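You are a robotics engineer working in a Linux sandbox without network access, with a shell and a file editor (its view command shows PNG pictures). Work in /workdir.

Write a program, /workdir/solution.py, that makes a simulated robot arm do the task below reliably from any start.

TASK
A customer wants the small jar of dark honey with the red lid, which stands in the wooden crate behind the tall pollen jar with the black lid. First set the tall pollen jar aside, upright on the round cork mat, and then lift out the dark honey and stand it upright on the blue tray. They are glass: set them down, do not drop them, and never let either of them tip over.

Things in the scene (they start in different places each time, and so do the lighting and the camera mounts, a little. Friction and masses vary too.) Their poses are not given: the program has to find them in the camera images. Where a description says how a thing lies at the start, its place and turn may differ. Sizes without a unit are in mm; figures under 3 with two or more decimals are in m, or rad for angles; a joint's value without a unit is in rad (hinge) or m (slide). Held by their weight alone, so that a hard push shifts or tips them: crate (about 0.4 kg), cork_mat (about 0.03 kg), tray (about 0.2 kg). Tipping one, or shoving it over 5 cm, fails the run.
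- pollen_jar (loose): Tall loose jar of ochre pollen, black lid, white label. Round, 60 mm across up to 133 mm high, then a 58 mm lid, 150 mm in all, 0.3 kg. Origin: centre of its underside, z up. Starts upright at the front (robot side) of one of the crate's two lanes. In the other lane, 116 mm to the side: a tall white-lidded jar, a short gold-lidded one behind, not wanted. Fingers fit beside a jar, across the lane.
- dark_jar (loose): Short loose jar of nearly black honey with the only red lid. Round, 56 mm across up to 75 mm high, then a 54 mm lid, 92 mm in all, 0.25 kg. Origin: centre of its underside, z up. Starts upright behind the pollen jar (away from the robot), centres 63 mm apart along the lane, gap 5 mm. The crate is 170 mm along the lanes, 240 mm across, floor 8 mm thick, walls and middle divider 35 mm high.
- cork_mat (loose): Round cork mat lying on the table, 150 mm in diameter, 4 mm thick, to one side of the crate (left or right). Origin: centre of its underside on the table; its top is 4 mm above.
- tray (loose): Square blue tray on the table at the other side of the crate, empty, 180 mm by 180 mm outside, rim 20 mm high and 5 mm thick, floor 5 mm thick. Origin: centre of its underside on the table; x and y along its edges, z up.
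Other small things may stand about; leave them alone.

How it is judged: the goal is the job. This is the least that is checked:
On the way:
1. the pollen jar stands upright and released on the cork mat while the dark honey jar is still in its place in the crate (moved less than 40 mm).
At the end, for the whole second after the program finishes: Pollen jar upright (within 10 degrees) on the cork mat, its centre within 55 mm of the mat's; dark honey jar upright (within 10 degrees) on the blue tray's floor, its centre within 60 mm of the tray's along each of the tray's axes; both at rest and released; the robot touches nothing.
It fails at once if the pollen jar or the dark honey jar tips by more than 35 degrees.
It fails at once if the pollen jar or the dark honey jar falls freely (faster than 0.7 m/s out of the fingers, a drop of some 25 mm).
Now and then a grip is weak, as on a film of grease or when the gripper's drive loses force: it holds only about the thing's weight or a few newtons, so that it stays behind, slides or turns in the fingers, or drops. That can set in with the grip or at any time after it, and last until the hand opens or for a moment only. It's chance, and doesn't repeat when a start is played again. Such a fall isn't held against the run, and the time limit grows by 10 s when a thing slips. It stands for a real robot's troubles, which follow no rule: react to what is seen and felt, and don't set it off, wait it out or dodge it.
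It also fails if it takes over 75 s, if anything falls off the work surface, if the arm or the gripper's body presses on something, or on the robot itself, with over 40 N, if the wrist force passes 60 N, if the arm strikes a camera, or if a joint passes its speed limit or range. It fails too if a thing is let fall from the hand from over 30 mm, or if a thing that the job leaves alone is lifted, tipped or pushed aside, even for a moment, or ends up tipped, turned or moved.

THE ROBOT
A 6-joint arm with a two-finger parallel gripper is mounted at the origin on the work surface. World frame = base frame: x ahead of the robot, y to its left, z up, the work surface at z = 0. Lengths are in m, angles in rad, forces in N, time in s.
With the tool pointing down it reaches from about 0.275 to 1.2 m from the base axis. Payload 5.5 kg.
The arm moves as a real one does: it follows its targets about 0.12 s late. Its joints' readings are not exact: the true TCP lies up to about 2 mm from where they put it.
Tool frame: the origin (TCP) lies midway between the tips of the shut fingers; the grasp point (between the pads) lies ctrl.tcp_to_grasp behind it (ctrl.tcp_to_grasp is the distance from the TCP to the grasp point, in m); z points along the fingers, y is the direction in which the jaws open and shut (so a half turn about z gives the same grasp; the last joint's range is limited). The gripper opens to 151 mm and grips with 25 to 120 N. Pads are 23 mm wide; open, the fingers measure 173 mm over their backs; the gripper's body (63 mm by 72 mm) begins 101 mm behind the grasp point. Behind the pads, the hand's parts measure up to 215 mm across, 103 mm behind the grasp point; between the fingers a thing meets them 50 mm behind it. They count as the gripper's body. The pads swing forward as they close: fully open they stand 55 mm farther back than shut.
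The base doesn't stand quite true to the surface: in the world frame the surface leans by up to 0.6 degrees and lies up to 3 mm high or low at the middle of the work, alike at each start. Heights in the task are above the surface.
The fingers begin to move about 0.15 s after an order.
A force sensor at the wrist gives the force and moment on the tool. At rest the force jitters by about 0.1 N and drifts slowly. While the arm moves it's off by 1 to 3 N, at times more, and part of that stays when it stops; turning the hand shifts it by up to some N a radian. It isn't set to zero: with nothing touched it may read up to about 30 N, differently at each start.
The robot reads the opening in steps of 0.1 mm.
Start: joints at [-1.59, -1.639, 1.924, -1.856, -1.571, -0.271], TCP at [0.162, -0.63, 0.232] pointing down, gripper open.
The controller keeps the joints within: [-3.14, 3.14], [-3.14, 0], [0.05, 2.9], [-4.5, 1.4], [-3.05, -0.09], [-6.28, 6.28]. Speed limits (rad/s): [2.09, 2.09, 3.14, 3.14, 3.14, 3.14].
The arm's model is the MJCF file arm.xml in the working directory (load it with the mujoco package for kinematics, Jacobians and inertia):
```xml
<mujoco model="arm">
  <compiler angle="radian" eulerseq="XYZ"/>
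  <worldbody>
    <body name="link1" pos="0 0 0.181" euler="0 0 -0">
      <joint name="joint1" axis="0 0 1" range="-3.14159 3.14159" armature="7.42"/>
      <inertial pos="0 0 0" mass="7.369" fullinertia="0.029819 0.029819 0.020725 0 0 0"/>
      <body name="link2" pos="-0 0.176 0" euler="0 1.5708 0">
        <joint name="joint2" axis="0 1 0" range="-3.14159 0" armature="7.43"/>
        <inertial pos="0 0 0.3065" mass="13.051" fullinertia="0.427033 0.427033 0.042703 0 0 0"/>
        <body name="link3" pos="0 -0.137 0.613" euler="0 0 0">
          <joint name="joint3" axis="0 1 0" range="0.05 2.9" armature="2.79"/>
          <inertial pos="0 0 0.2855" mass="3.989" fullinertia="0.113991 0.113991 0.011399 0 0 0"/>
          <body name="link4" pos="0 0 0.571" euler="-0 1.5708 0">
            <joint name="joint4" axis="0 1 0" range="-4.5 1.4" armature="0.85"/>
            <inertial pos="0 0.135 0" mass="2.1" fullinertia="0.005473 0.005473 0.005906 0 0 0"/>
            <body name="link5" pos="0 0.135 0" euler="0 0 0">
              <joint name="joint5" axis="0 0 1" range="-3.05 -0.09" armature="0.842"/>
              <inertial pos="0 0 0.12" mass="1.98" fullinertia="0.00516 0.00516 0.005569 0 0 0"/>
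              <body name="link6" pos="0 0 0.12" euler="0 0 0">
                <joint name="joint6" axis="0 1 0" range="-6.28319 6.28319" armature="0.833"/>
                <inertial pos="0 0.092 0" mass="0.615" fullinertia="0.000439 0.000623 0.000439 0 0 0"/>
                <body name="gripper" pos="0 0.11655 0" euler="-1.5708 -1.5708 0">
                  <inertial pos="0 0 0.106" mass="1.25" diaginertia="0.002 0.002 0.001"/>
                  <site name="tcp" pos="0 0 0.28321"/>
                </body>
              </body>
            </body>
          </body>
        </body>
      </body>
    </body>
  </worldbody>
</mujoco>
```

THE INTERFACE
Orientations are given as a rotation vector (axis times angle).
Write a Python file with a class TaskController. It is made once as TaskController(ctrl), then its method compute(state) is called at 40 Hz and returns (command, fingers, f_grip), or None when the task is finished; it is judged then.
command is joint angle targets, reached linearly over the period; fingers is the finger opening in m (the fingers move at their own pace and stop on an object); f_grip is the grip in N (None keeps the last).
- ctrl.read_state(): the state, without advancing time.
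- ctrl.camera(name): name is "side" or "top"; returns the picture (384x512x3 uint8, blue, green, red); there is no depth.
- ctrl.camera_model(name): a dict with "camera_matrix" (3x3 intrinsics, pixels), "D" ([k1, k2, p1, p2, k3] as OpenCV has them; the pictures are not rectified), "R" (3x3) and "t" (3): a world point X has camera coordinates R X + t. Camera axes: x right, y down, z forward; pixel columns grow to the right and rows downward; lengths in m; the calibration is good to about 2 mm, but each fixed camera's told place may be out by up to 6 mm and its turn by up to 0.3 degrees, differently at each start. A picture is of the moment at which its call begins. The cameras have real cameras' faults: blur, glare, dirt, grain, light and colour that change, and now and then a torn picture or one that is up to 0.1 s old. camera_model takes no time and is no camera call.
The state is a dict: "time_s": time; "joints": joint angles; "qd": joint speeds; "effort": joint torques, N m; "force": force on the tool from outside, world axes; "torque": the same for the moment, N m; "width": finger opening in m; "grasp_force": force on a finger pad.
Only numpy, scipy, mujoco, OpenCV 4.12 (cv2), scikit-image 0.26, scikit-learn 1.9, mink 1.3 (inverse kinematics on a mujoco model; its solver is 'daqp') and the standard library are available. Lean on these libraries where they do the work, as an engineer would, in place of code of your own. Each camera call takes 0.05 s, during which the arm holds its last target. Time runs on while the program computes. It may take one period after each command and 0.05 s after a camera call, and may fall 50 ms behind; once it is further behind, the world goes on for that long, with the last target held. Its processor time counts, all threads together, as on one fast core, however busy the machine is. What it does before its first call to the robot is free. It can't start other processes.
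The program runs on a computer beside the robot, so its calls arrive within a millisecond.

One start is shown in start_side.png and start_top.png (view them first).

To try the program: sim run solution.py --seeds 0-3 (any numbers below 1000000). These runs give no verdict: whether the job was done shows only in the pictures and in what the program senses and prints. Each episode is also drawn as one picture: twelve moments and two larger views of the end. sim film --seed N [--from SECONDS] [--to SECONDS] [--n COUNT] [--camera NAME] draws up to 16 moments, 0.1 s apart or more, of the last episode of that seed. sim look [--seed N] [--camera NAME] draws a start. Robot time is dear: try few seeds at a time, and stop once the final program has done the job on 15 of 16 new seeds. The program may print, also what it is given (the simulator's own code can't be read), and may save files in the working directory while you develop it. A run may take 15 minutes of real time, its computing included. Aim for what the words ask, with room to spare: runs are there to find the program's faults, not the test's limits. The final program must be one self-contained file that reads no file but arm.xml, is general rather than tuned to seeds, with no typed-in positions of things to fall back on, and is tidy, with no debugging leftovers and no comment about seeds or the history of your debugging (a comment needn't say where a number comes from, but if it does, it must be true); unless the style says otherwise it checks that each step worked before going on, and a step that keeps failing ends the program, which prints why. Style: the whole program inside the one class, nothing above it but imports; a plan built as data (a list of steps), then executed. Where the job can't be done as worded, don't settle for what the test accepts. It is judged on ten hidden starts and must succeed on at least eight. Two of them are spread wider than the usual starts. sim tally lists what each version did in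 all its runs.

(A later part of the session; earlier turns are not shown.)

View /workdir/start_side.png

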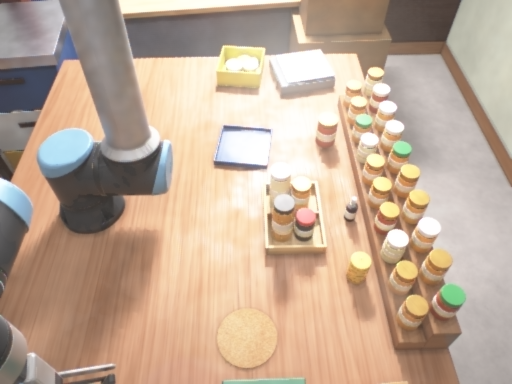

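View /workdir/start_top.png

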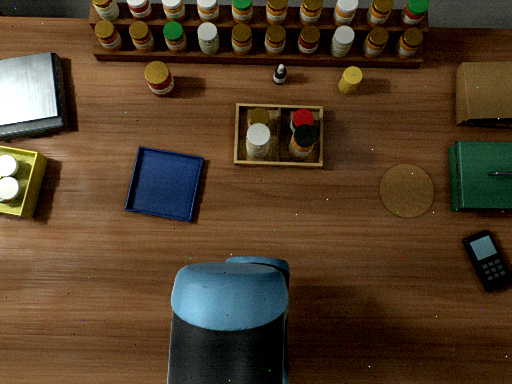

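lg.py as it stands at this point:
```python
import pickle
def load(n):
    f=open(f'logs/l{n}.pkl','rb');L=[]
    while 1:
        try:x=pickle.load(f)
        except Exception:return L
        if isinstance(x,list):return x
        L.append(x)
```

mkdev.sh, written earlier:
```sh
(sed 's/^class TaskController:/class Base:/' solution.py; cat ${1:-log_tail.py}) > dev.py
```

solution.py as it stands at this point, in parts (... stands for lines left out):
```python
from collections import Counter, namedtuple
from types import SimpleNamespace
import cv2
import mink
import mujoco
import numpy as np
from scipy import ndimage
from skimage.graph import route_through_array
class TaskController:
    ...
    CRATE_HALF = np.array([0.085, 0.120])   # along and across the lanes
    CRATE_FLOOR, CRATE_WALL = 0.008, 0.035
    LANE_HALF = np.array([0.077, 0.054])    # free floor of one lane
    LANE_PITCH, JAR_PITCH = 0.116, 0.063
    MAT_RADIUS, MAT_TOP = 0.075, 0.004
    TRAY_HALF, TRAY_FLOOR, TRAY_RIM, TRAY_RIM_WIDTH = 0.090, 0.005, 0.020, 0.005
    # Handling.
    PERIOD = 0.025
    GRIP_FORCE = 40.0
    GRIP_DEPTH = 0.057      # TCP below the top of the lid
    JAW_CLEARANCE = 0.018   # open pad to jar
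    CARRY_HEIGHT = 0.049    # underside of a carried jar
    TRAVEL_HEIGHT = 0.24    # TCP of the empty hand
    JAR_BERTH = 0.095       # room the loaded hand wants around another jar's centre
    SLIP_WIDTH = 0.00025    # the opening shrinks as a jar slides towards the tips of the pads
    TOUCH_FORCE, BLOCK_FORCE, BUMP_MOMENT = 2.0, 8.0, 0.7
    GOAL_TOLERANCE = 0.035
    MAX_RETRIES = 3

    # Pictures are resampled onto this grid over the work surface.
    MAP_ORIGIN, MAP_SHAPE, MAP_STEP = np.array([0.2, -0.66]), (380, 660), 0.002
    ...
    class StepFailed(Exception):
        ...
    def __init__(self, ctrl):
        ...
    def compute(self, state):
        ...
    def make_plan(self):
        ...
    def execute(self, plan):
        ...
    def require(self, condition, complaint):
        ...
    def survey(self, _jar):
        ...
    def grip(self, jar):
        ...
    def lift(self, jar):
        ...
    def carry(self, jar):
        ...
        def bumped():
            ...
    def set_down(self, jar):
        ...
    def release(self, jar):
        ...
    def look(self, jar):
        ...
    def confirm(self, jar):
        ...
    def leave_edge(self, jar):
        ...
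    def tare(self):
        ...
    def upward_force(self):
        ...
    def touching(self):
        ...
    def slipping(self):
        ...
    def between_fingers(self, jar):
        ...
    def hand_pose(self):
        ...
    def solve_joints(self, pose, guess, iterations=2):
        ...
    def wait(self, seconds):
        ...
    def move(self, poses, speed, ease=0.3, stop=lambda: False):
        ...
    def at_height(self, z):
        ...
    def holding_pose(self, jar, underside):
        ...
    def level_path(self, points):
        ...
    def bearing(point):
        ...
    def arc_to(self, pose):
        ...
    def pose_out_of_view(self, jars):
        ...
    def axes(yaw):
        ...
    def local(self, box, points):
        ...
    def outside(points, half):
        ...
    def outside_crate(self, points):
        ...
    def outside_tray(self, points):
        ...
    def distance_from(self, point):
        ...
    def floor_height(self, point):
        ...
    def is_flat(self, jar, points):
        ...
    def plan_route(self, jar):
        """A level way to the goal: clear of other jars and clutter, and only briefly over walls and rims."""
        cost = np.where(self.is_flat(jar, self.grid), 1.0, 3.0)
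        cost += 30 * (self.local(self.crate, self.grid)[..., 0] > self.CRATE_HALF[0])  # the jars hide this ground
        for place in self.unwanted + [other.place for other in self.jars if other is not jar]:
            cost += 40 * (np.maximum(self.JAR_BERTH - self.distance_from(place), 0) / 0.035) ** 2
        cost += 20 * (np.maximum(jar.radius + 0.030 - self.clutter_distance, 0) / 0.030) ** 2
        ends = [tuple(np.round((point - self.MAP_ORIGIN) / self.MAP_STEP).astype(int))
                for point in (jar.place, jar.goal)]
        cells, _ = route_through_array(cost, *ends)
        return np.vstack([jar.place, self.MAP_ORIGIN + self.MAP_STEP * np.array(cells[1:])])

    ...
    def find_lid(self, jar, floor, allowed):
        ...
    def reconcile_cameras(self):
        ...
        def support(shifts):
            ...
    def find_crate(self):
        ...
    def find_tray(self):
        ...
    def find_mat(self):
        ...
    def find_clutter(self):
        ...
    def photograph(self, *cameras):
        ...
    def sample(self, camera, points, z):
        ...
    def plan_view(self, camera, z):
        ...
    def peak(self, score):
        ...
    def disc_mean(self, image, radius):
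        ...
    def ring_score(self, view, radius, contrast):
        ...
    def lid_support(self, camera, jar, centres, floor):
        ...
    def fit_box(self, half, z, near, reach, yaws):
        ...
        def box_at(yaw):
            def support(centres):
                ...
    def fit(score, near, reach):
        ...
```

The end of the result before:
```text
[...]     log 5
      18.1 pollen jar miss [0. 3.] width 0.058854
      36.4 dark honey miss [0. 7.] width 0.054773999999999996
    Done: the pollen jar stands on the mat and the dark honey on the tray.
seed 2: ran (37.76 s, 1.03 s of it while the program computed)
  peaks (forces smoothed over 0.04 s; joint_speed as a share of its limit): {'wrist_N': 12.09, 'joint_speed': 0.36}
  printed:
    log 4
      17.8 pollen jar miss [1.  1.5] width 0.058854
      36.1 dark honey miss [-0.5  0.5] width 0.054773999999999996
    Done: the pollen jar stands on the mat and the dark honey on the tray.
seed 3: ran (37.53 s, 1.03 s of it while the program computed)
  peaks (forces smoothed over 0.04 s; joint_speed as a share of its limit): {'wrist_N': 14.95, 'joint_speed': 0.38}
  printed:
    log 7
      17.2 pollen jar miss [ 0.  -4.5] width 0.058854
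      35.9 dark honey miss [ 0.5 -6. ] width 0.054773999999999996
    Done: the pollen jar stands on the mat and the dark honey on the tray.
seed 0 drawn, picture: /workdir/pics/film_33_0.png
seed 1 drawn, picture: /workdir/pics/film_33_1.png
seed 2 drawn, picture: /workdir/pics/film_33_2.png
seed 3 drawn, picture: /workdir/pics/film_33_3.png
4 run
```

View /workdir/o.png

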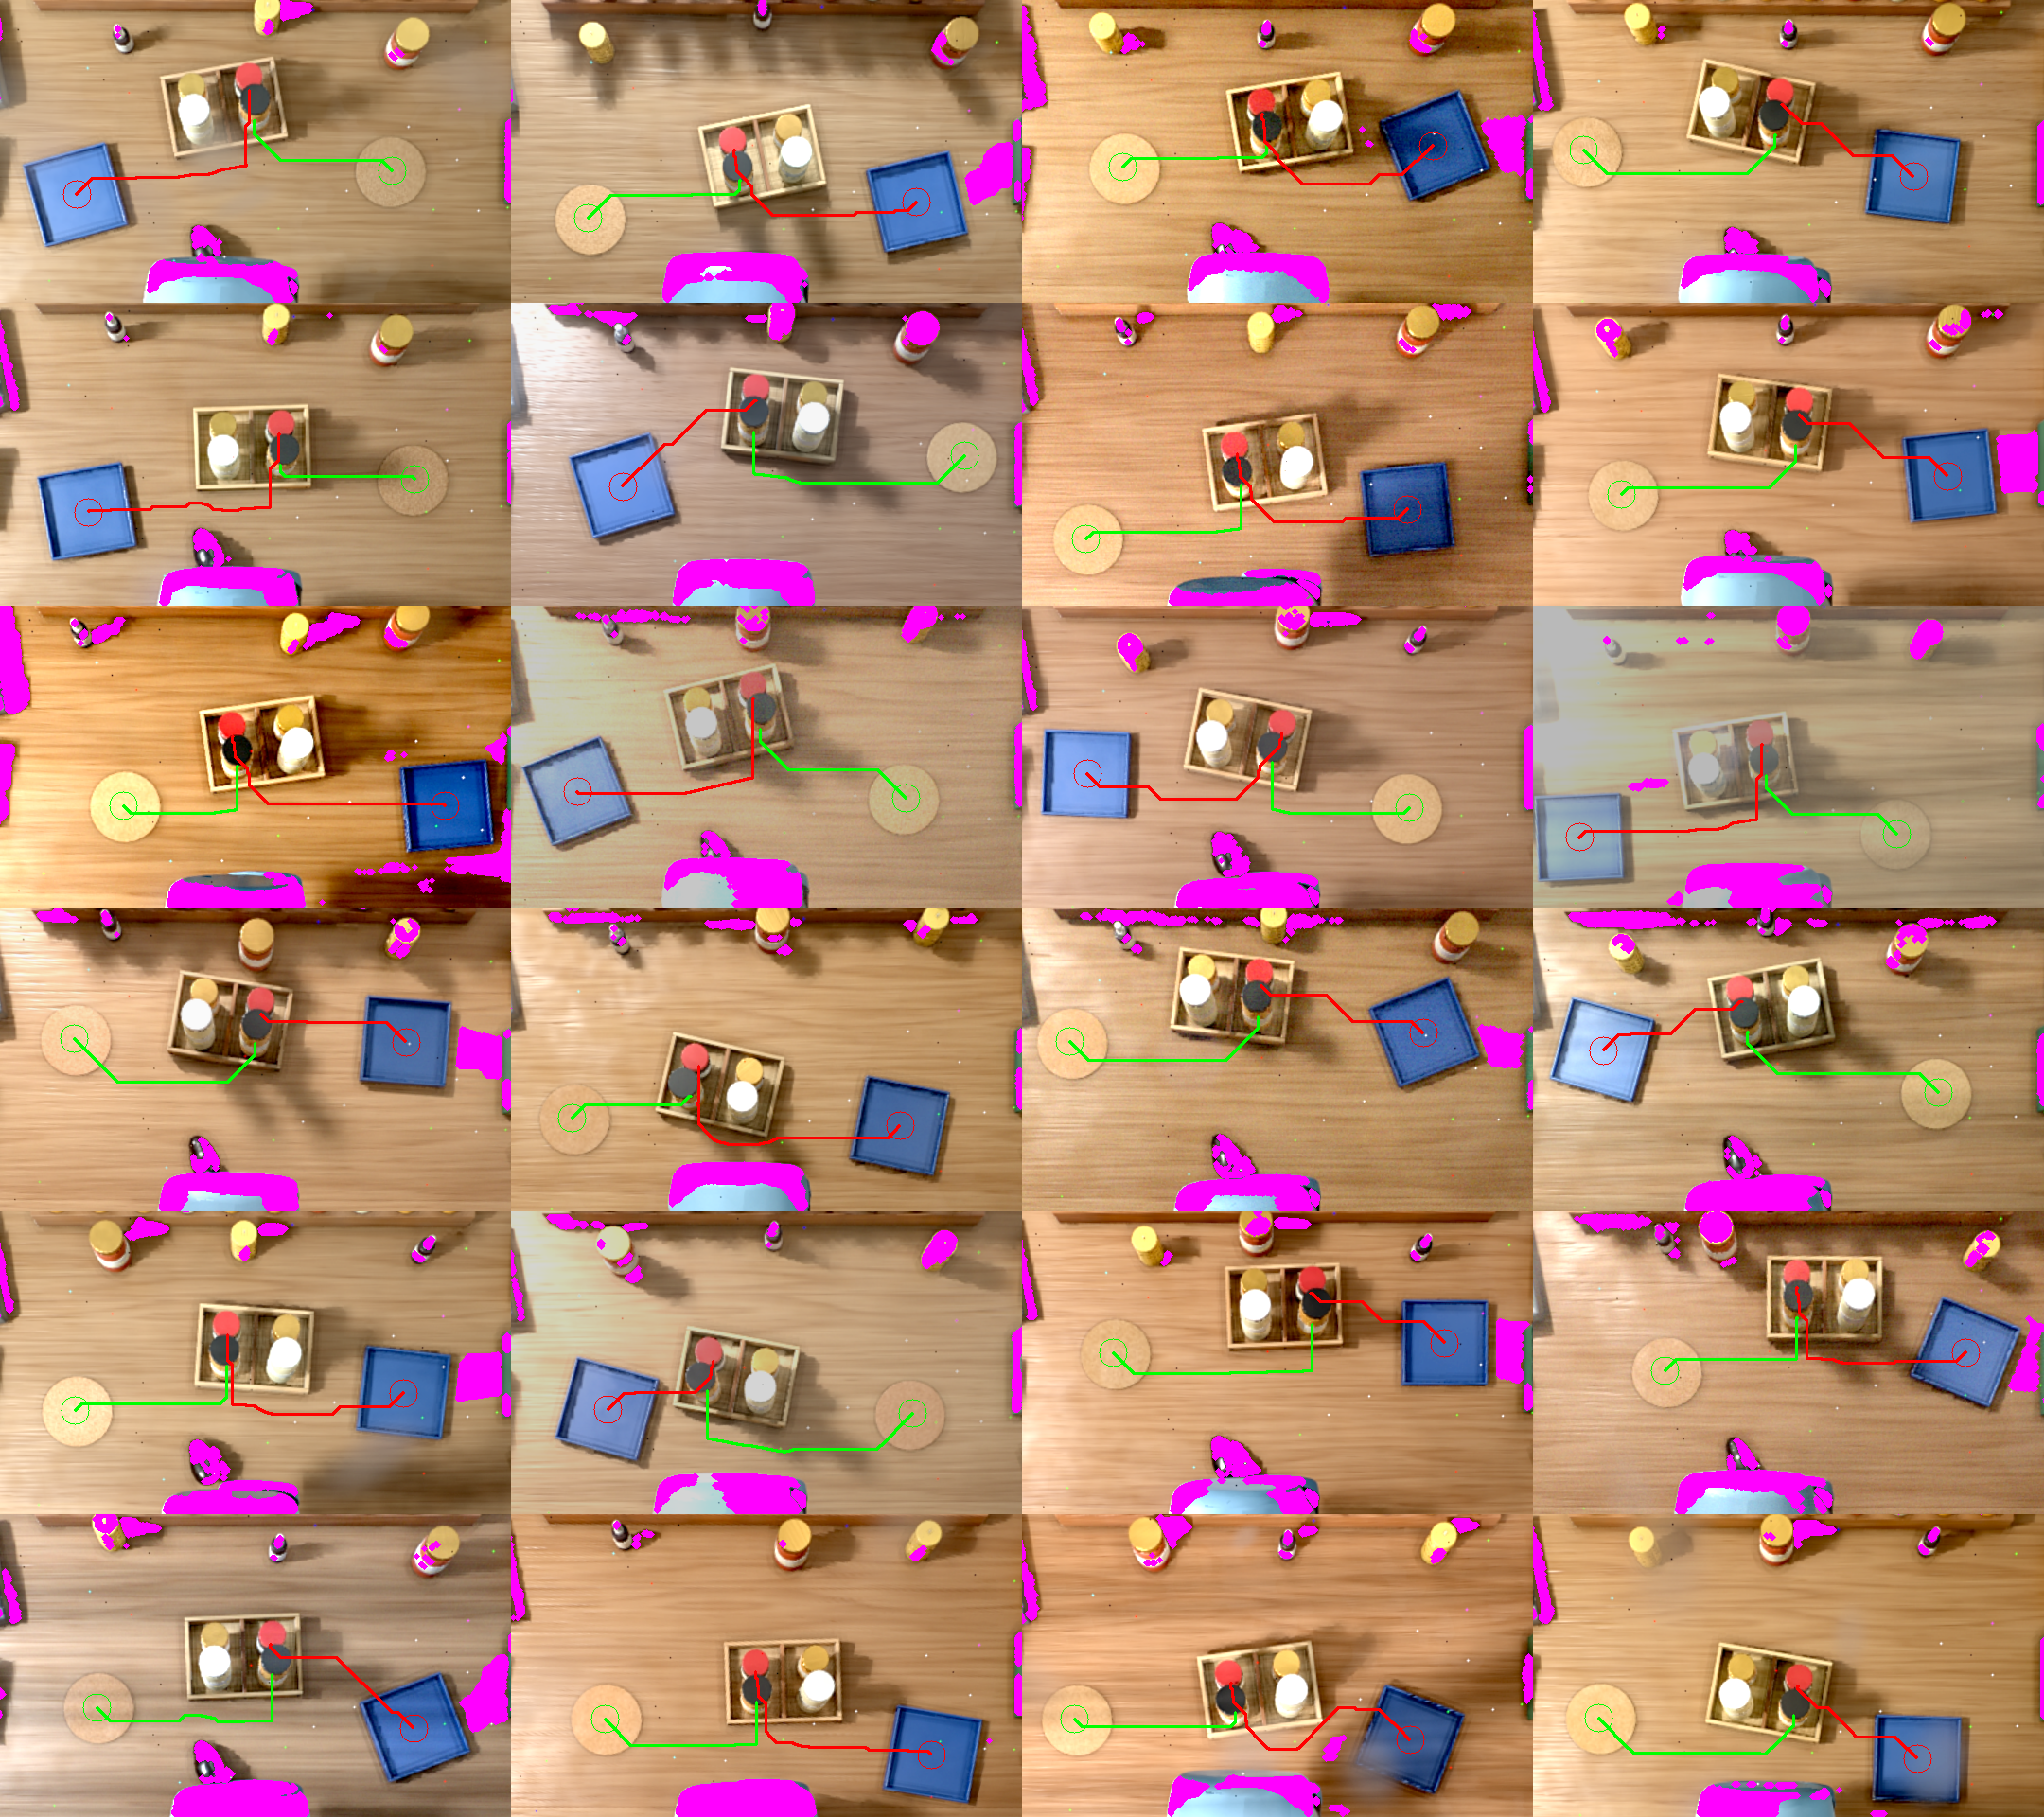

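```bash
cd /workdir; python - <<'E'
s=open('solution.py').read()
a=s.index('        for place in self.unwanted + ');b=s.index('        ends = [')
s=s[:a]+'''        keep_out = [(place, self.HAND_BERTH) for place in self.unwanted] + [(np.zeros(2), self.LEAST_REACH)]
        if jar is self.pollen:
            keep_out.append((self.honey.place, self.JAR_BERTH))
        else:
            keep_out.append((self.pollen.place, self.HAND_BERTH))
        for place, berth in keep_out:
            cost += 50 * (np.maximum(berth - self.distance_from(place), 0) / 0.010) ** 2
        cost += 20 * (np.maximum(jar.radius + 0.030 - self.clutter_distance, 0) / 0.030) ** 2
'''+s[b:]
s=s.replace('''    JAR_BERTH = 0.095       # room the loaded hand wants around another jar's centre
''','''    HAND_BERTH = 0.095      # between centres, for the loaded hand to pass another jar
    JAR_BERTH = 0.074       # between centres, for the tall jar to pass the short one
    LEAST_REACH = 0.32
''')
open('solution.py','w').write(s)
E
python t7.py | sed 's/.*\] len \(.*\] len\)/len \1/'
cat log_tail.py > inj_tail.py; cat >> inj_tail.py <<'E'
class TaskController(Logged):
    # emulated weak grip: (where, pad gap relative to the diameter, duration)
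    CASES=[(('wall',-.00012,99),('rim',-.00012,99)),(('table',.002,99),('wall',-.00012,99)),(('wall',0.,.12),('table',.002,99)),(('matedge',-.00012,99),('lift',0.,.15))]
    def __init__(s,ctrl):
        super().__init__(ctrl)
        k=int(abs(ctrl.camera_model('top')['t'][0])*1e7)
        os.makedirs('inj',exist_ok=True)
        for k in range(999):
            try: os.mkdir('inj/%d'%k);break
            except FileExistsError: pass
        s.case=s.CASES[k%len(s.CASES)];print(s.case);s.done=set();s.until=0
    def compute(s,st):
        r=super().compute(st)
        if r is None: return r
        if s.phase in('carry','lift'):
            jar=s.program.gi_frame.f_locals['step'].jar;i=int(jar is s.honey);w,gap,dur=s.case[i];p=s.hand_pose()
            hit={'wall':s.outside_crate(p[:2])>-.012,'table':s.outside_crate(p[:2])>.04,'rim':s.outside_tray(p[:2])<.005,'matedge':np.linalg.norm(p[:2]-s.mat)<.085,'lift':p[2]>s.holding_pose(jar,.035)[2]}[w]
            if hit and i not in s.done:
                s.done.add(i);s.until=st['time_s']+dur;s.weak=2*jar.radius+gap;print('inject',w,round(st['time_s'],2))
        if s.phase=='release': s.until=0
        if st['time_s']<s.until: return r[0],s.weak,r[2]
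        return r
E
sh mkdev.sh inj_tail.py; sim run dev.py --seeds 4-7
```

```text
len 0.34 clut 0.138 jars [0.115 0.133 0.066] len 0.55 clut 0.079 jars [0.095 0.115 0.308]
len 0.36 clut 0.112 jars [0.116 0.134 0.065] len 0.49 clut 0.052 jars [0.095 0.116 0.33 ]
len 0.33 clut 0.120 jars [0.116 0.136 0.066] len 0.50 clut 0.033 jars [0.1   0.116 0.305]
len 0.46 clut 0.082 jars [0.099 0.135 0.065] len 0.34 clut 0.094 jars [0.131 0.116 0.428]
len 0.30 clut 0.166 jars [0.116 0.134 0.065] len 0.57 clut 0.016 jars [0.094 0.116 0.291]
len 0.57 clut 0.076 jars [0.095 0.131 0.066] len 0.36 clut 0.106 jars [0.136 0.116 0.456]
len 0.38 clut 0.144 jars [0.115 0.134 0.065] len 0.47 clut 0.072 jars [0.095 0.115 0.352]
len 0.42 clut 0.064 jars [0.096 0.133 0.065] len 0.37 clut 0.084 jars [0.131 0.116 0.411]
len 0.28 clut 0.166 jars [0.116 0.131 0.063] len 0.55 clut 0.062 jars [0.097 0.116 0.258]
len 0.37 clut 0.153 jars [0.115 0.134 0.066] len 0.56 clut 0.059 jars [0.097 0.112 0.327]
len 0.33 clut 0.138 jars [0.116 0.128 0.065] len 0.52 clut 0.042 jars [0.095 0.116 0.303]
len 0.33 clut 0.152 jars [0.116 0.132 0.066] len 0.55 clut 0.046 jars [0.095 0.114 0.298]
len 0.46 clut 0.088 jars [0.1   0.132 0.063] len 0.33 clut 0.083 jars [0.132 0.116 0.396]
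len 0.28 clut 0.106 jars [0.115 0.135 0.065] len 0.60 clut -0.008 jars [0.093 0.112 0.267]
len 0.47 clut 0.126 jars [0.102 0.131 0.066] len 0.39 clut 0.076 jars [0.132 0.116 0.419]
len 0.46 clut 0.138 jars [0.104 0.133 0.066] len 0.34 clut 0.120 jars [0.133 0.116 0.457]
len 0.40 clut 0.046 jars [0.115 0.131 0.066] len 0.54 clut 0.069 jars [0.095 0.115 0.332]
len 0.58 clut 0.021 jars [0.097 0.124 0.064] len 0.28 clut 0.144 jars [0.118 0.114 0.434]
len 0.53 clut 0.102 jars [0.1   0.13  0.066] len 0.33 clut 0.082 jars [0.131 0.116 0.434]
len 0.38 clut 0.136 jars [0.116 0.132 0.065] len 0.51 clut 0.083 jars [0.095 0.113 0.301]
len 0.49 clut 0.016 jars [0.094 0.123 0.064] len 0.38 clut 0.083 jars [0.128 0.115 0.388]
len 0.34 clut 0.124 jars [0.115 0.133 0.065] len 0.50 clut 0.047 jars [0.095 0.113 0.328]
len 0.35 clut 0.090 jars [0.116 0.133 0.064] len 0.55 clut -0.009 jars [0.093 0.116 0.337]
len 0.48 clut 0.030 jars [0.101 0.133 0.063] len 0.32 clut 0.084 jars [0.128 0.116 0.425]
seed 4: ran (90.49 s, 1.79 s of it while the program computed)
  peaks (forces smoothed over 0.04 s; joint_speed as a share of its limit): {'wrist_N': 17.48, 'joint_speed': 0.39}
  printed:
    log 9
    (('table', 0.002, 99), ('wall', -0.00012, 99))
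    7.4 s, grip (pollen jar): the grip is weak
      10.7 pollen jar miss [  32. -408.] width 0.059364
    10.7 s, confirm (pollen jar): it stands 409 mm from its goal
    inject table 18.81
    19.0 s, carry (pollen jar): the grip gave way
      22.2 pollen jar miss [ -48.  -301.5] width 0.058854
    22.2 s, confirm (pollen jar): it stands 305 mm from its goal
    28.5 s, lift (pollen jar): the grip gave way
      32.0 pollen jar miss [ -52.5 -303. ] width 0.058854
    32.0 s, confirm (pollen jar): it stands 308 mm from its goal
      47.8 pollen jar miss [ 2. -4.] width 0.058854
    55.3 s, lift (dark honey): the grip gave way
      59.1 dark honey miss [145. 278.] width 0.054773999999999996
    59.1 s, confirm (dark honey): it stands 314 mm from its goal
    inject wall 66.83
    67.0 s, carry (dark honey): the grip gave way
      74.1 dark honey miss [ 99.  182.5] width 0.054773999999999996
    74.1 s, confirm (dark honey): it stands 208 mm from its goal
      88.9 dark honey miss [-1.5  0. ] width 0.054773999999999996
    Done: the pollen jar stands on the mat and the dark honey on the tray.
seed 5: ran (66.08 s, 1.31 s of it while the program computed)
  peaks (forces smoothed over 0.04 s; joint_speed as a share of its limit): {'wrist_N': 14.0, 'joint_speed': 0.38}
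  printed:
    log 8
    (('wall', -0.00012, 99), ('rim', -0.00012, 99))
    inject wall 9.62
    9.8 s, carry (pollen jar): the grip gave way
      16.6 pollen jar miss [-40.  444.5] width 0.058854
    16.6 s, confirm (pollen jar): it stands 446 mm from its goal
      33.7 pollen jar miss [-1.5  2. ] width 0.058854
    inject rim 44.15
    44.3 s, carry (dark honey): the grip gave way
      51.2 dark honey miss [ 38.  -38.5] width 0.054773999999999996
    51.2 s, confirm (dark honey): it stands 54 mm from its goal
      64.5 dark honey miss [ 0.5 -0.5] width 0.054773999999999996
    Done: the pollen jar stands on the mat and the dark honey on the tray.
seed 6: stopped at 95.01 s: out of time (95.01 s, 1.9 s of it while the program computed)
  peaks (forces smoothed over 0.04 s; joint_speed as a share of its limit): {'wrist_N': 24.45, 'joint_speed': 0.44}
  printed:
    log 10
    (('wall', 0.0, 0.12), ('table', 0.002, 99))
    inject wall 9.95
    10.1 s, carry (pollen jar): the grip gave way
      17.0 pollen jar miss [ 107.5 -220. ] width 0.058854
    17.0 s, confirm (pollen jar): it stands 245 mm from its goal
    22.3 s, grip (pollen jar): the grip is weak
      25.7 pollen jar miss [ 107.  -220.5] width 0.059466
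    25.7 s, confirm (pollen jar): it stands 245 mm from its goal
    32.9 s, carry (pollen jar): the grip gave way
      36.3 pollen jar miss [ 107.  -218.5] width 0.058854
    36.3 s, confirm (pollen jar): it stands 243 mm from its goal
      51.4 pollen jar miss [-1.5 -2. ] width 0.058854
    61.0 s, carry (dark honey): the grip gave way
      67.7 dark honey miss [-26. 282.] width 0.054773999999999996
    67.7 s, confirm (dark honey): it stands 283 mm from its goal
    inject table 75.04
    75.2 s, carry (dark honey): the grip gave way
      79.5 dark honey miss [-29.  263.5] width 0.054773999999999996
    79.5 s, confirm (dark honey): it stands 265 mm from its goal
seed 7: ran (59.58 s, 1.28 s of it while the program computed)
  peaks (forces smoothed over 0.04 s; joint_speed as a share of its limit): {'wrist_N': 21.28, 'joint_speed': 0.36}
  printed:
    log 11
    (('matedge', -0.00012, 99), ('lift', 0.0, 0.15))
    inject matedge 12.52
    12.7 s, carry (pollen jar): the grip gave way
      18.0 pollen jar miss [ 14.5 -66. ] width 0.058854
    18.0 s, confirm (pollen jar): it stands 68 mm from its goal
      31.0 pollen jar miss [ 0.  -0.5] width 0.058854
    inject lift 38.27
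    38.5 s, lift (dark honey): the grip gave way
      41.9 dark honey miss [130.5 314. ] width 0.054773999999999996
    41.9 s, confirm (dark honey): it stands 340 mm from its goal
      58.0 dark honey miss [ 1.5 -0. ] width 0.054773999999999996
    Done: the pollen jar stands on the mat and the dark honey on the tray.
seed 4 drawn, picture: /workdir/pics/film_37_4.png
seed 5 drawn, picture: /workdir/pics/film_37_5.png
seed 6 drawn, picture: /workdir/pics/film_37_6.png
seed 7 drawn, picture: /workdir/pics/film_37_7.png
4 run
```

```bash
cd /workdir; cat > ev.py <<'E'
from lg import *;import numpy as np,sys
np.set_printoptions(precision=2,suppress=True,linewidth=200)
L=load(sys.argv[1]);a,b=map(float,sys.argv[2:4]);p=None;print('--',sys.argv[1:])
for l in L:
    if a<l['time_s']<b:
        k=(l['width'],round(l['grasp_force']/2),l['phase'])
        if k!=p: print('%.2f'%l['time_s'],l['phase'],'%.2f %.1f'%(l['width']*1e3,l['grasp_force']),l['force'],l['torque'],(l['pose'][:3]*1e3).round(1))
        p=k
E
python ev.py 9 6.9 7.6; python ev.py 9 27.2 29.6;python ev.py 9 54.3 56.6; python ev.py 10 21.9 22.5; python ev.py 10 32 33.8; python ev.py 10 60.3 65.2
```

View /workdir/pics/film_37_5.png

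```text
-- ['9', '6.9', '7.6']
6.92 grip 64.26 0.0 [-5.63 -1.11 -1.65] [-0.04  0.13 -0.01] [554.3  27.1 101. ]
6.94 grip 63.24 0.0 [-5.59 -0.64 -1.35] [ 0.02  0.14 -0.02] [554.3  27.2 101.1]
6.97 grip 62.22 0.0 [-5.48 -0.63 -1.55] [ 0.04  0.13 -0.02] [554.3  27.2 101.1]
6.99 grip 61.20 0.0 [-5.39 -0.7  -1.51] [ 0.02  0.12 -0.01] [554.3  27.2 101.1]
7.02 grip 60.18 0.0 [-5.53 -0.7  -1.46] [ 0.03  0.13 -0.02] [554.3  27.2 101.1]
7.04 grip 59.47 14.9 [-5.27  0.02  1.89] [0.4  0.25 0.  ] [554.4  27.1 101.2]
7.07 grip 58.96 34.3 [-6.08 -0.47  1.15] [ 0.25  0.37 -0.01] [554.6  27.1 101.3]
7.09 grip 58.85 41.3 [-7.01 -0.25  3.49] [0.37 0.67 0.01] [554.6  27.1 101.4]
7.22 grip 58.75 41.7 [-6.22 -0.69  2.22] [ 0.23  0.27 -0.01] [554.6  27.1 101.4]
7.29 grip 59.16 29.0 [-4.82 -0.45 -2.11] [ 0.23 -0.04 -0.02] [554.6  27.1 101.3]
7.32 grip 59.26 22.1 [-4.9  -0.86 -0.59] [ 0.11 -0.14 -0.03] [554.5  27.1 101.2]
7.34 grip 59.36 19.8 [-4.82 -0.67 -0.26] [ 0.1  -0.14 -0.02] [554.5  27.1 101.2]
7.37 grip 59.36 19.0 [-4.81 -0.76 -0.35] [ 0.1  -0.14 -0.01] [554.5  27.1 101.2]
7.42 release 59.36 18.5 [-4.85 -0.8  -0.37] [ 0.1  -0.12 -0.02] [554.5  27.1 101.2]
7.59 release 62.02 0.0 [-5.9  -1.13 -1.6 ] [-0.02  0.17 -0.03] [554.4  27.1 101.1]
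-- ['9', '27.2', '29.6']
27.21 grip 58.85 41.2 [-7.05 -0.31  4.42] [ 0.24  0.73 -0.01] [474.4 130.5  93.4]
27.51 lift 58.85 41.2 [-7.13 -0.19  4.01] [ 0.23  0.68 -0.01] [474.4 130.5  93.4]
27.68 lift 58.75 41.9 [-5.03 -0.52 -0.29] [ 0.22 -0.09 -0.03] [474.3 130.5  93.4]
28.38 lift 58.65 42.8 [-5.54 -0.87 -4.66] [-0.02  0.15 -0.02] [473.8 130.5 119.6]
28.46 set_down 58.55 42.8 [-5.4  -0.58 -4.76] [-0.01  0.14 -0.02] [473.8 130.5 123.3]
28.51 set_down 58.45 42.8 [-6.31 -0.73 -2.17] [-0.01  0.22 -0.01] [473.8 130.5 125.5]
28.56 set_down 58.34 42.8 [-5.47 -0.65 -3.92] [-0.01  0.1  -0.02] [474.1 130.5 125.3]
28.61 set_down 58.24 42.8 [-6.07 -0.52 -4.67] [-0.01  0.18 -0.01] [473.8 130.5 124.1]
28.63 set_down 58.14 42.8 [-5.91 -0.6  -4.64] [ 0.    0.17 -0.02] [473.6 130.5 123.6]
28.66 set_down 58.04 42.8 [-6.   -0.85 -4.22] [-0.01  0.17 -0.02] [473.6 130.5 123.2]
28.68 set_down 57.83 42.8 [-5.93 -1.3  -4.17] [-0.01  0.17 -0.02] [473.5 130.5 122.8]
28.71 set_down 57.53 42.8 [-5.78 -0.88 -4.07] [-0.01  0.16 -0.02] [473.5 130.5 122.3]
28.73 release 57.43 42.2 [-7.2  -1.25  2.42] [-0.06  0.76 -0.01] [473.6 130.5 121.9]
28.78 release 57.43 43.3 [-6.74 -0.79  1.36] [-0.08  0.65 -0.02] [473.8 130.5 121.2]
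28.83 release 57.43 43.0 [-5.9  -0.71 -4.27] [-0.01  0.19 -0.02] [473.6 130.5 121.2]
28.91 release 59.98 0.5 [-6.16 -0.63 -3.26] [-0.    0.28 -0.02] [473.4 130.6 121.5]
28.93 release 63.75 0.0 [-5.88 -0.45 -1.31] [-0.02  0.15 -0.02] [473.4 130.6 121.6]
28.96 release 67.73 0.0 [-5.94 -0.64 -1.37] [-0.01  0.14 -0.01] [473.5 130.5 121.7]
28.98 release 71.71 0.0 [-5.93 -0.74 -1.65] [-0.01  0.14 -0.02] [473.5 130.5 121.8]
29.01 release 75.68 0.0 [-5.8  -0.59 -1.63] [-0.02  0.15 -0.02] [473.6 130.5 121.8]
29.03 release 79.66 0.0 [-5.72 -0.6  -1.51] [-0.01  0.16 -0.02] [473.6 130.5 121.9]
29.06 release 83.64 0.0 [-5.76 -0.89 -1.58] [-0.01  0.17 -0.02] [473.6 130.5 121.9]
29.08 release 87.72 0.0 [-5.81 -0.59 -1.5 ] [-0.01  0.15 -0.03] [473.6 130.5 121.9]
29.11 release 91.70 0.0 [-5.68 -0.67 -1.53] [-0.02  0.16 -0.02] [473.6 130.5 121.9]
29.13 release 95.06 0.0 [-5.85 -0.65 -1.63] [-0.01  0.14 -0.01] [473.6 130.5 121.9]
29.16 release 95.88 0.0 [-5.78 -0.66 -1.74] [-0.01  0.16 -0.02] [473.6 130.5 121.9]
29.18 release 95.98 0.0 [-5.77 -0.7  -1.83] [-0.01  0.16 -0.02] [473.6 130.5 121.9]
-- ['9', '54.3', '56.6']
54.31 lift 54.77 41.9 [-4.84 -0.81 -2.83] [-0.01 -0.03 -0.03] [618.2  15.   43.4]
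55.26 set_down 55.08 28.2 [-5.78 -1.16 -3.78] [ 0.    0.15 -0.02] [617.9  15.   81.4]
55.28 set_down 55.28 20.8 [-5.77 -0.87 -3.24] [-0.01  0.16 -0.01] [617.9  15.   82. ]
55.31 set_down 55.28 18.5 [-5.86 -0.7  -2.01] [-0.    0.17 -0.02] [618.   15.   82.4]
55.33 set_down 55.28 16.5 [-5.35 -0.95 -2.41] [-0.03  0.08 -0.01] [618.1  15.   82.5]
55.36 set_down 55.28 13.6 [-5.96 -0.74 -2.78] [-0.01  0.12 -0.01] [618.1  15.   82.3]
55.38 set_down 55.28 9.7 [-5.8  -0.71 -2.49] [-0.    0.15 -0.01] [618.  15.  82.]
55.41 set_down 53.86 1.4 [-5.42  0.64 -1.91] [-0.23  0.21 -0.01] [617.9  15.   81.7]
55.43 set_down 53.24 12.7 [-6.35 -0.41 -3.08] [ 0.06  0.35 -0.01] [617.9  15.   81.5]
55.53 set_down 53.14 14.8 [-5.89 -0.68 -0.95] [ 0.05  0.18 -0.02] [618.   15.   80.2]
55.56 set_down 53.04 16.4 [-5.79 -0.62 -0.41] [ 0.07  0.16 -0.02] [618.   15.   79.7]
55.61 release 53.04 24.3 [-7.69  0.26 12.  ] [ 0.35  0.87 -0.02] [618.1  15.   78.7]
55.63 release 53.04 28.3 [-7.99  0.19 19.2 ] [ 0.48  1.04 -0.01] [618.5  14.9  78.5]
55.66 release 53.04 29.4 [-7.84  0.23 19.39] [ 0.54  0.95 -0.02] [618.9  14.8  78.5]
55.68 release 53.04 25.0 [-6.57 -0.41 11.74] [ 0.33  0.5  -0.  ] [619.1  14.8  78.7]
55.71 release 53.04 21.9 [-4.79 -0.59  6.26] [ 0.17 -0.15 -0.01] [619.   14.8  78.8]
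55.73 release 53.04 19.8 [-4.06 -0.55  2.87] [ 0.14 -0.42 -0.03] [618.9  14.8  78.9]
55.76 release 53.04 19.0 [-4.19 -0.51  1.44] [ 0.09 -0.36 -0.03] [618.9  14.9  79. ]
55.78 release 55.69 0.0 [-5.81 -1.07 -1.82] [-0.05  0.18 -0.02] [618.7  14.9  79. ]
55.81 release 59.47 0.0 [-5.96 -0.81 -1.78] [-0.01  0.18 -0.02] [618.5  14.9  78.9]
55.83 release 63.34 0.0 [-5.88 -0.92 -1.88] [-0.01  0.18 -0.03] [618.3  15.   78.8]
55.86 release 67.42 0.0 [-5.79 -0.72 -1.92] [-0.02  0.17 -0.02] [618.2  15.   78.7]
55.88 release 71.40 0.0 [-5.75 -0.79 -1.7 ] [-0.02  0.17 -0.02] [618.2  15.   78.7]
55.91 release 75.38 0.0 [-5.61 -0.63 -1.39] [-0.01  0.16 -0.02] [618.1  15.   78.7]
55.93 release 79.36 0.0 [-5.67 -0.79 -1.56] [-0.02  0.14 -0.01] [618.1  15.   78.7]
55.96 release 83.33 0.0 [-5.68 -0.84 -1.63] [-0.02  0.17 -0.02] [618.1  15.   78.7]
55.98 release 87.41 0.0 [-5.65 -0.66 -1.62] [-0.01  0.16 -0.01] [618.1  15.   78.7]
56.01 release 90.88 0.0 [-5.73 -0.82 -1.75] [-0.01  0.14 -0.01] [618.1  15.   78.7]
56.03 release 91.80 0.0 [-5.6  -0.64 -1.86] [-0.02  0.15 -0.01] [618.1  15.   78.7]
56.06 release 92.00 0.0 [-5.49 -0.8  -1.81] [-0.01  0.13 -0.01] [618.1  15.   78.7]
-- ['10', '21.9', '22.5']
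21.91 grip 60.18 0.0 [-3.72  6.62  1.14] [ 0.14  0.11 -0.25] [447.5 184.   93. ]
21.93 grip 59.47 15.1 [-3.86  8.21  4.73] [ 0.46  0.37 -0.23] [447.6 184.1  93.1]
21.96 grip 58.96 34.6 [-3.96  7.69  3.01] [ 0.31  0.32 -0.23] [447.8 184.   93.3]
21.98 grip 58.85 41.4 [-5.01  6.89  5.87] [ 0.32  0.72 -0.22] [447.8 184.   93.3]
22.18 grip 59.26 24.6 [-3.56  6.99  0.5 ] [ 0.29  0.05 -0.24] [447.8 184.   93.3]
22.21 grip 59.47 18.4 [-3.    7.06  1.77] [ 0.26 -0.1  -0.24] [447.7 184.   93.2]
22.23 grip 59.47 16.2 [-3.32  6.9   1.93] [ 0.25 -0.1  -0.24] [447.7 184.   93.2]
22.31 release 59.47 15.0 [-3.21  6.95  2.14] [ 0.26 -0.09 -0.25] [447.7 184.   93.2]
22.33 release 59.47 15.0 [-3.22  6.9   2.17] [ 0.24 -0.09 -0.24] [447.7 184.   93.2]
22.48 release 62.12 0.0 [-3.88  6.86  0.83] [ 0.16  0.13 -0.24] [447.6 184.   93.1]
-- ['10', '32', '33.8']
32.01 lift 58.75 42.8 [-4.41  7.36 -2.34] [ 0.19  0.11 -0.25] [446.7 183.5 123.3]
32.58 carry 58.75 42.8 [-3.73  7.01 -2.33] [ 0.2   0.12 -0.24] [446.8 183.5 141.7]
32.81 carry 58.65 42.8 [-3.55  7.02 -2.43] [ 0.14  0.12 -0.25] [446.8 183.9 141.7]
32.88 set_down 58.55 42.8 [-3.87  7.09 -2.28] [ 0.11  0.13 -0.24] [446.9 184.8 141.7]
32.91 set_down 58.45 42.8 [-3.71  7.26 -2.25] [ 0.11  0.12 -0.24] [446.9 185.3 141.7]
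32.93 set_down 58.34 42.8 [-3.59  9.53 -2.18] [ 0.64  0.08 -0.24] [447.  185.7 141.7]
32.96 set_down 58.24 42.8 [-3.59  7.54 -1.96] [ 0.32  0.08 -0.24] [447.  185.7 141.7]
32.98 set_down 58.14 42.8 [-3.81  7.21 -1.82] [ 0.2   0.12 -0.24] [446.9 185.5 141.7]
33.01 set_down 57.94 42.8 [-3.77  7.07 -1.8 ] [ 0.17  0.13 -0.24] [446.8 185.3 141.6]
33.03 set_down 57.73 42.8 [-3.71  6.88 -1.66] [ 0.16  0.13 -0.23] [446.8 185.2 141.5]
33.06 set_down 57.32 42.7 [-3.81  6.9  -1.58] [ 0.16  0.13 -0.24] [446.8 185.1 141.4]
33.08 set_down 56.41 42.7 [-3.36  6.7  -1.29] [ 0.16  0.1  -0.25] [446.7 185.  141.2]
33.11 set_down 55.69 42.5 [-3.65  6.7  -1.42] [ 0.18  0.12 -0.24] [446.7 184.9 140.9]
33.13 set_down 55.28 41.9 [-2.81  2.73  2.83] [-0.93 -0.28 -0.22] [446.8 184.9 140.6]
33.16 release 55.28 41.5 [-5.04  6.18  5.71] [-0.06  0.54 -0.24] [446.9 184.8 140.3]
33.33 release 57.83 1.0 [-3.99  6.91 -0.76] [ 0.18  0.14 -0.23] [446.7 184.8 139.9]
33.36 release 61.61 0.0 [-3.79  6.73  1.05] [ 0.19  0.13 -0.24] [446.8 184.8 140. ]
33.38 release 65.59 0.0 [-3.85  6.83  1.02] [ 0.18  0.12 -0.25] [446.8 184.8 140.1]
33.41 release 69.56 0.0 [-3.9   6.9   1.18] [ 0.18  0.12 -0.25] [446.9 184.8 140.2]
33.43 release 73.54 0.0 [-3.84  6.72  1.14] [ 0.18  0.13 -0.23] [446.9 184.8 140.3]
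33.46 release 77.52 0.0 [-3.9   6.79  1.22] [ 0.18  0.13 -0.24] [446.9 184.8 140.3]
33.48 release 81.50 0.0 [-3.77  6.93  1.11] [ 0.18  0.14 -0.24] [446.9 184.8 140.3]
33.51 release 85.58 0.0 [-3.83  6.92  1.02] [ 0.18  0.13 -0.24] [446.9 184.8 140.3]
33.53 release 89.56 0.0 [-3.79  6.94  1.04] [ 0.17  0.12 -0.25] [446.9 184.8 140.3]
33.56 release 93.53 0.0 [-3.73  6.69  1.25] [ 0.17  0.13 -0.24] [446.9 184.8 140.3]
33.58 release 95.57 0.0 [-3.78  6.89  1.23] [ 0.19  0.12 -0.23] [446.9 184.8 140.3]
33.61 release 95.88 0.0 [-3.7   6.91  0.98] [ 0.17  0.11 -0.24] [446.9 184.8 140.3]
33.63 release 95.98 0.0 [-3.84  6.88  0.9 ] [ 0.18  0.12 -0.23] [446.9 184.8 140.3]
-- ['10', '60.3', '65.2']
60.32 carry 54.77 42.3 [-3.03  7.18 -1.7 ] [ 0.16  0.1  -0.24] [442.6  55.6  83.8]
60.99 set_down 55.18 24.1 [-4.11  7.01 -1.27] [ 0.22  0.16 -0.24] [389.7  21.4  83.8]
61.02 set_down 55.39 18.6 [-3.41  6.46 -0.26] [ 0.2   0.21 -0.23] [388.2  19.5  83.9]
61.04 set_down 54.47 47.7 [-7.88  0.54 -1.9 ] [-1.05  1.09 -0.24] [387.1  18.2  83.8]
64.04 release 54.47 50.1 [-8.65  8.28 23.03] [ 1.3   1.94 -0.19] [375.9   8.   38.4]
64.14 release 54.47 48.8 [-2.37  6.87  8.82] [ 0.32 -0.33 -0.24] [376.9   7.6  38.6]
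64.22 release 57.02 0.0 [-3.98  6.83  0.67] [ 0.23  0.25 -0.25] [376.4   7.8  38.6]
64.24 release 60.79 0.0 [-3.9   6.74  0.88] [ 0.2   0.17 -0.24] [376.2   7.9  38.4]
64.27 release 64.77 0.0 [-3.97  7.01  1.01] [ 0.2   0.15 -0.24] [376.    8.   38.4]
64.29 release 68.75 0.0 [-4.05  7.11  1.21] [ 0.19  0.14 -0.24] [375.9   8.   38.3]
64.32 release 72.83 0.0 [-3.89  6.83  1.12] [ 0.18  0.14 -0.24] [375.9   8.   38.3]
64.34 release 76.81 0.0 [-3.77  6.97  1.06] [ 0.19  0.14 -0.25] [375.9   8.   38.4]
64.37 release 80.78 0.0 [-3.83  6.93  1.21] [ 0.19  0.13 -0.24] [375.9   8.   38.4]
64.39 release 84.76 0.0 [-3.81  6.92  0.99] [ 0.18  0.14 -0.23] [375.9   8.   38.4]
64.42 release 88.74 0.0 [-3.77  7.    1.09] [ 0.19  0.14 -0.24] [375.9   8.   38.4]
64.44 release 91.39 0.0 [-3.79  6.95  1.04] [ 0.18  0.12 -0.23] [375.9   8.   38.4]
64.47 release 91.90 0.0 [-3.79  6.81  0.88] [ 0.18  0.13 -0.23] [375.9   8.   38.4]
64.49 release 92.00 0.0 [-3.91  6.86  0.6 ] [ 0.18  0.13 -0.23] [375.9   8.   38.4]
```

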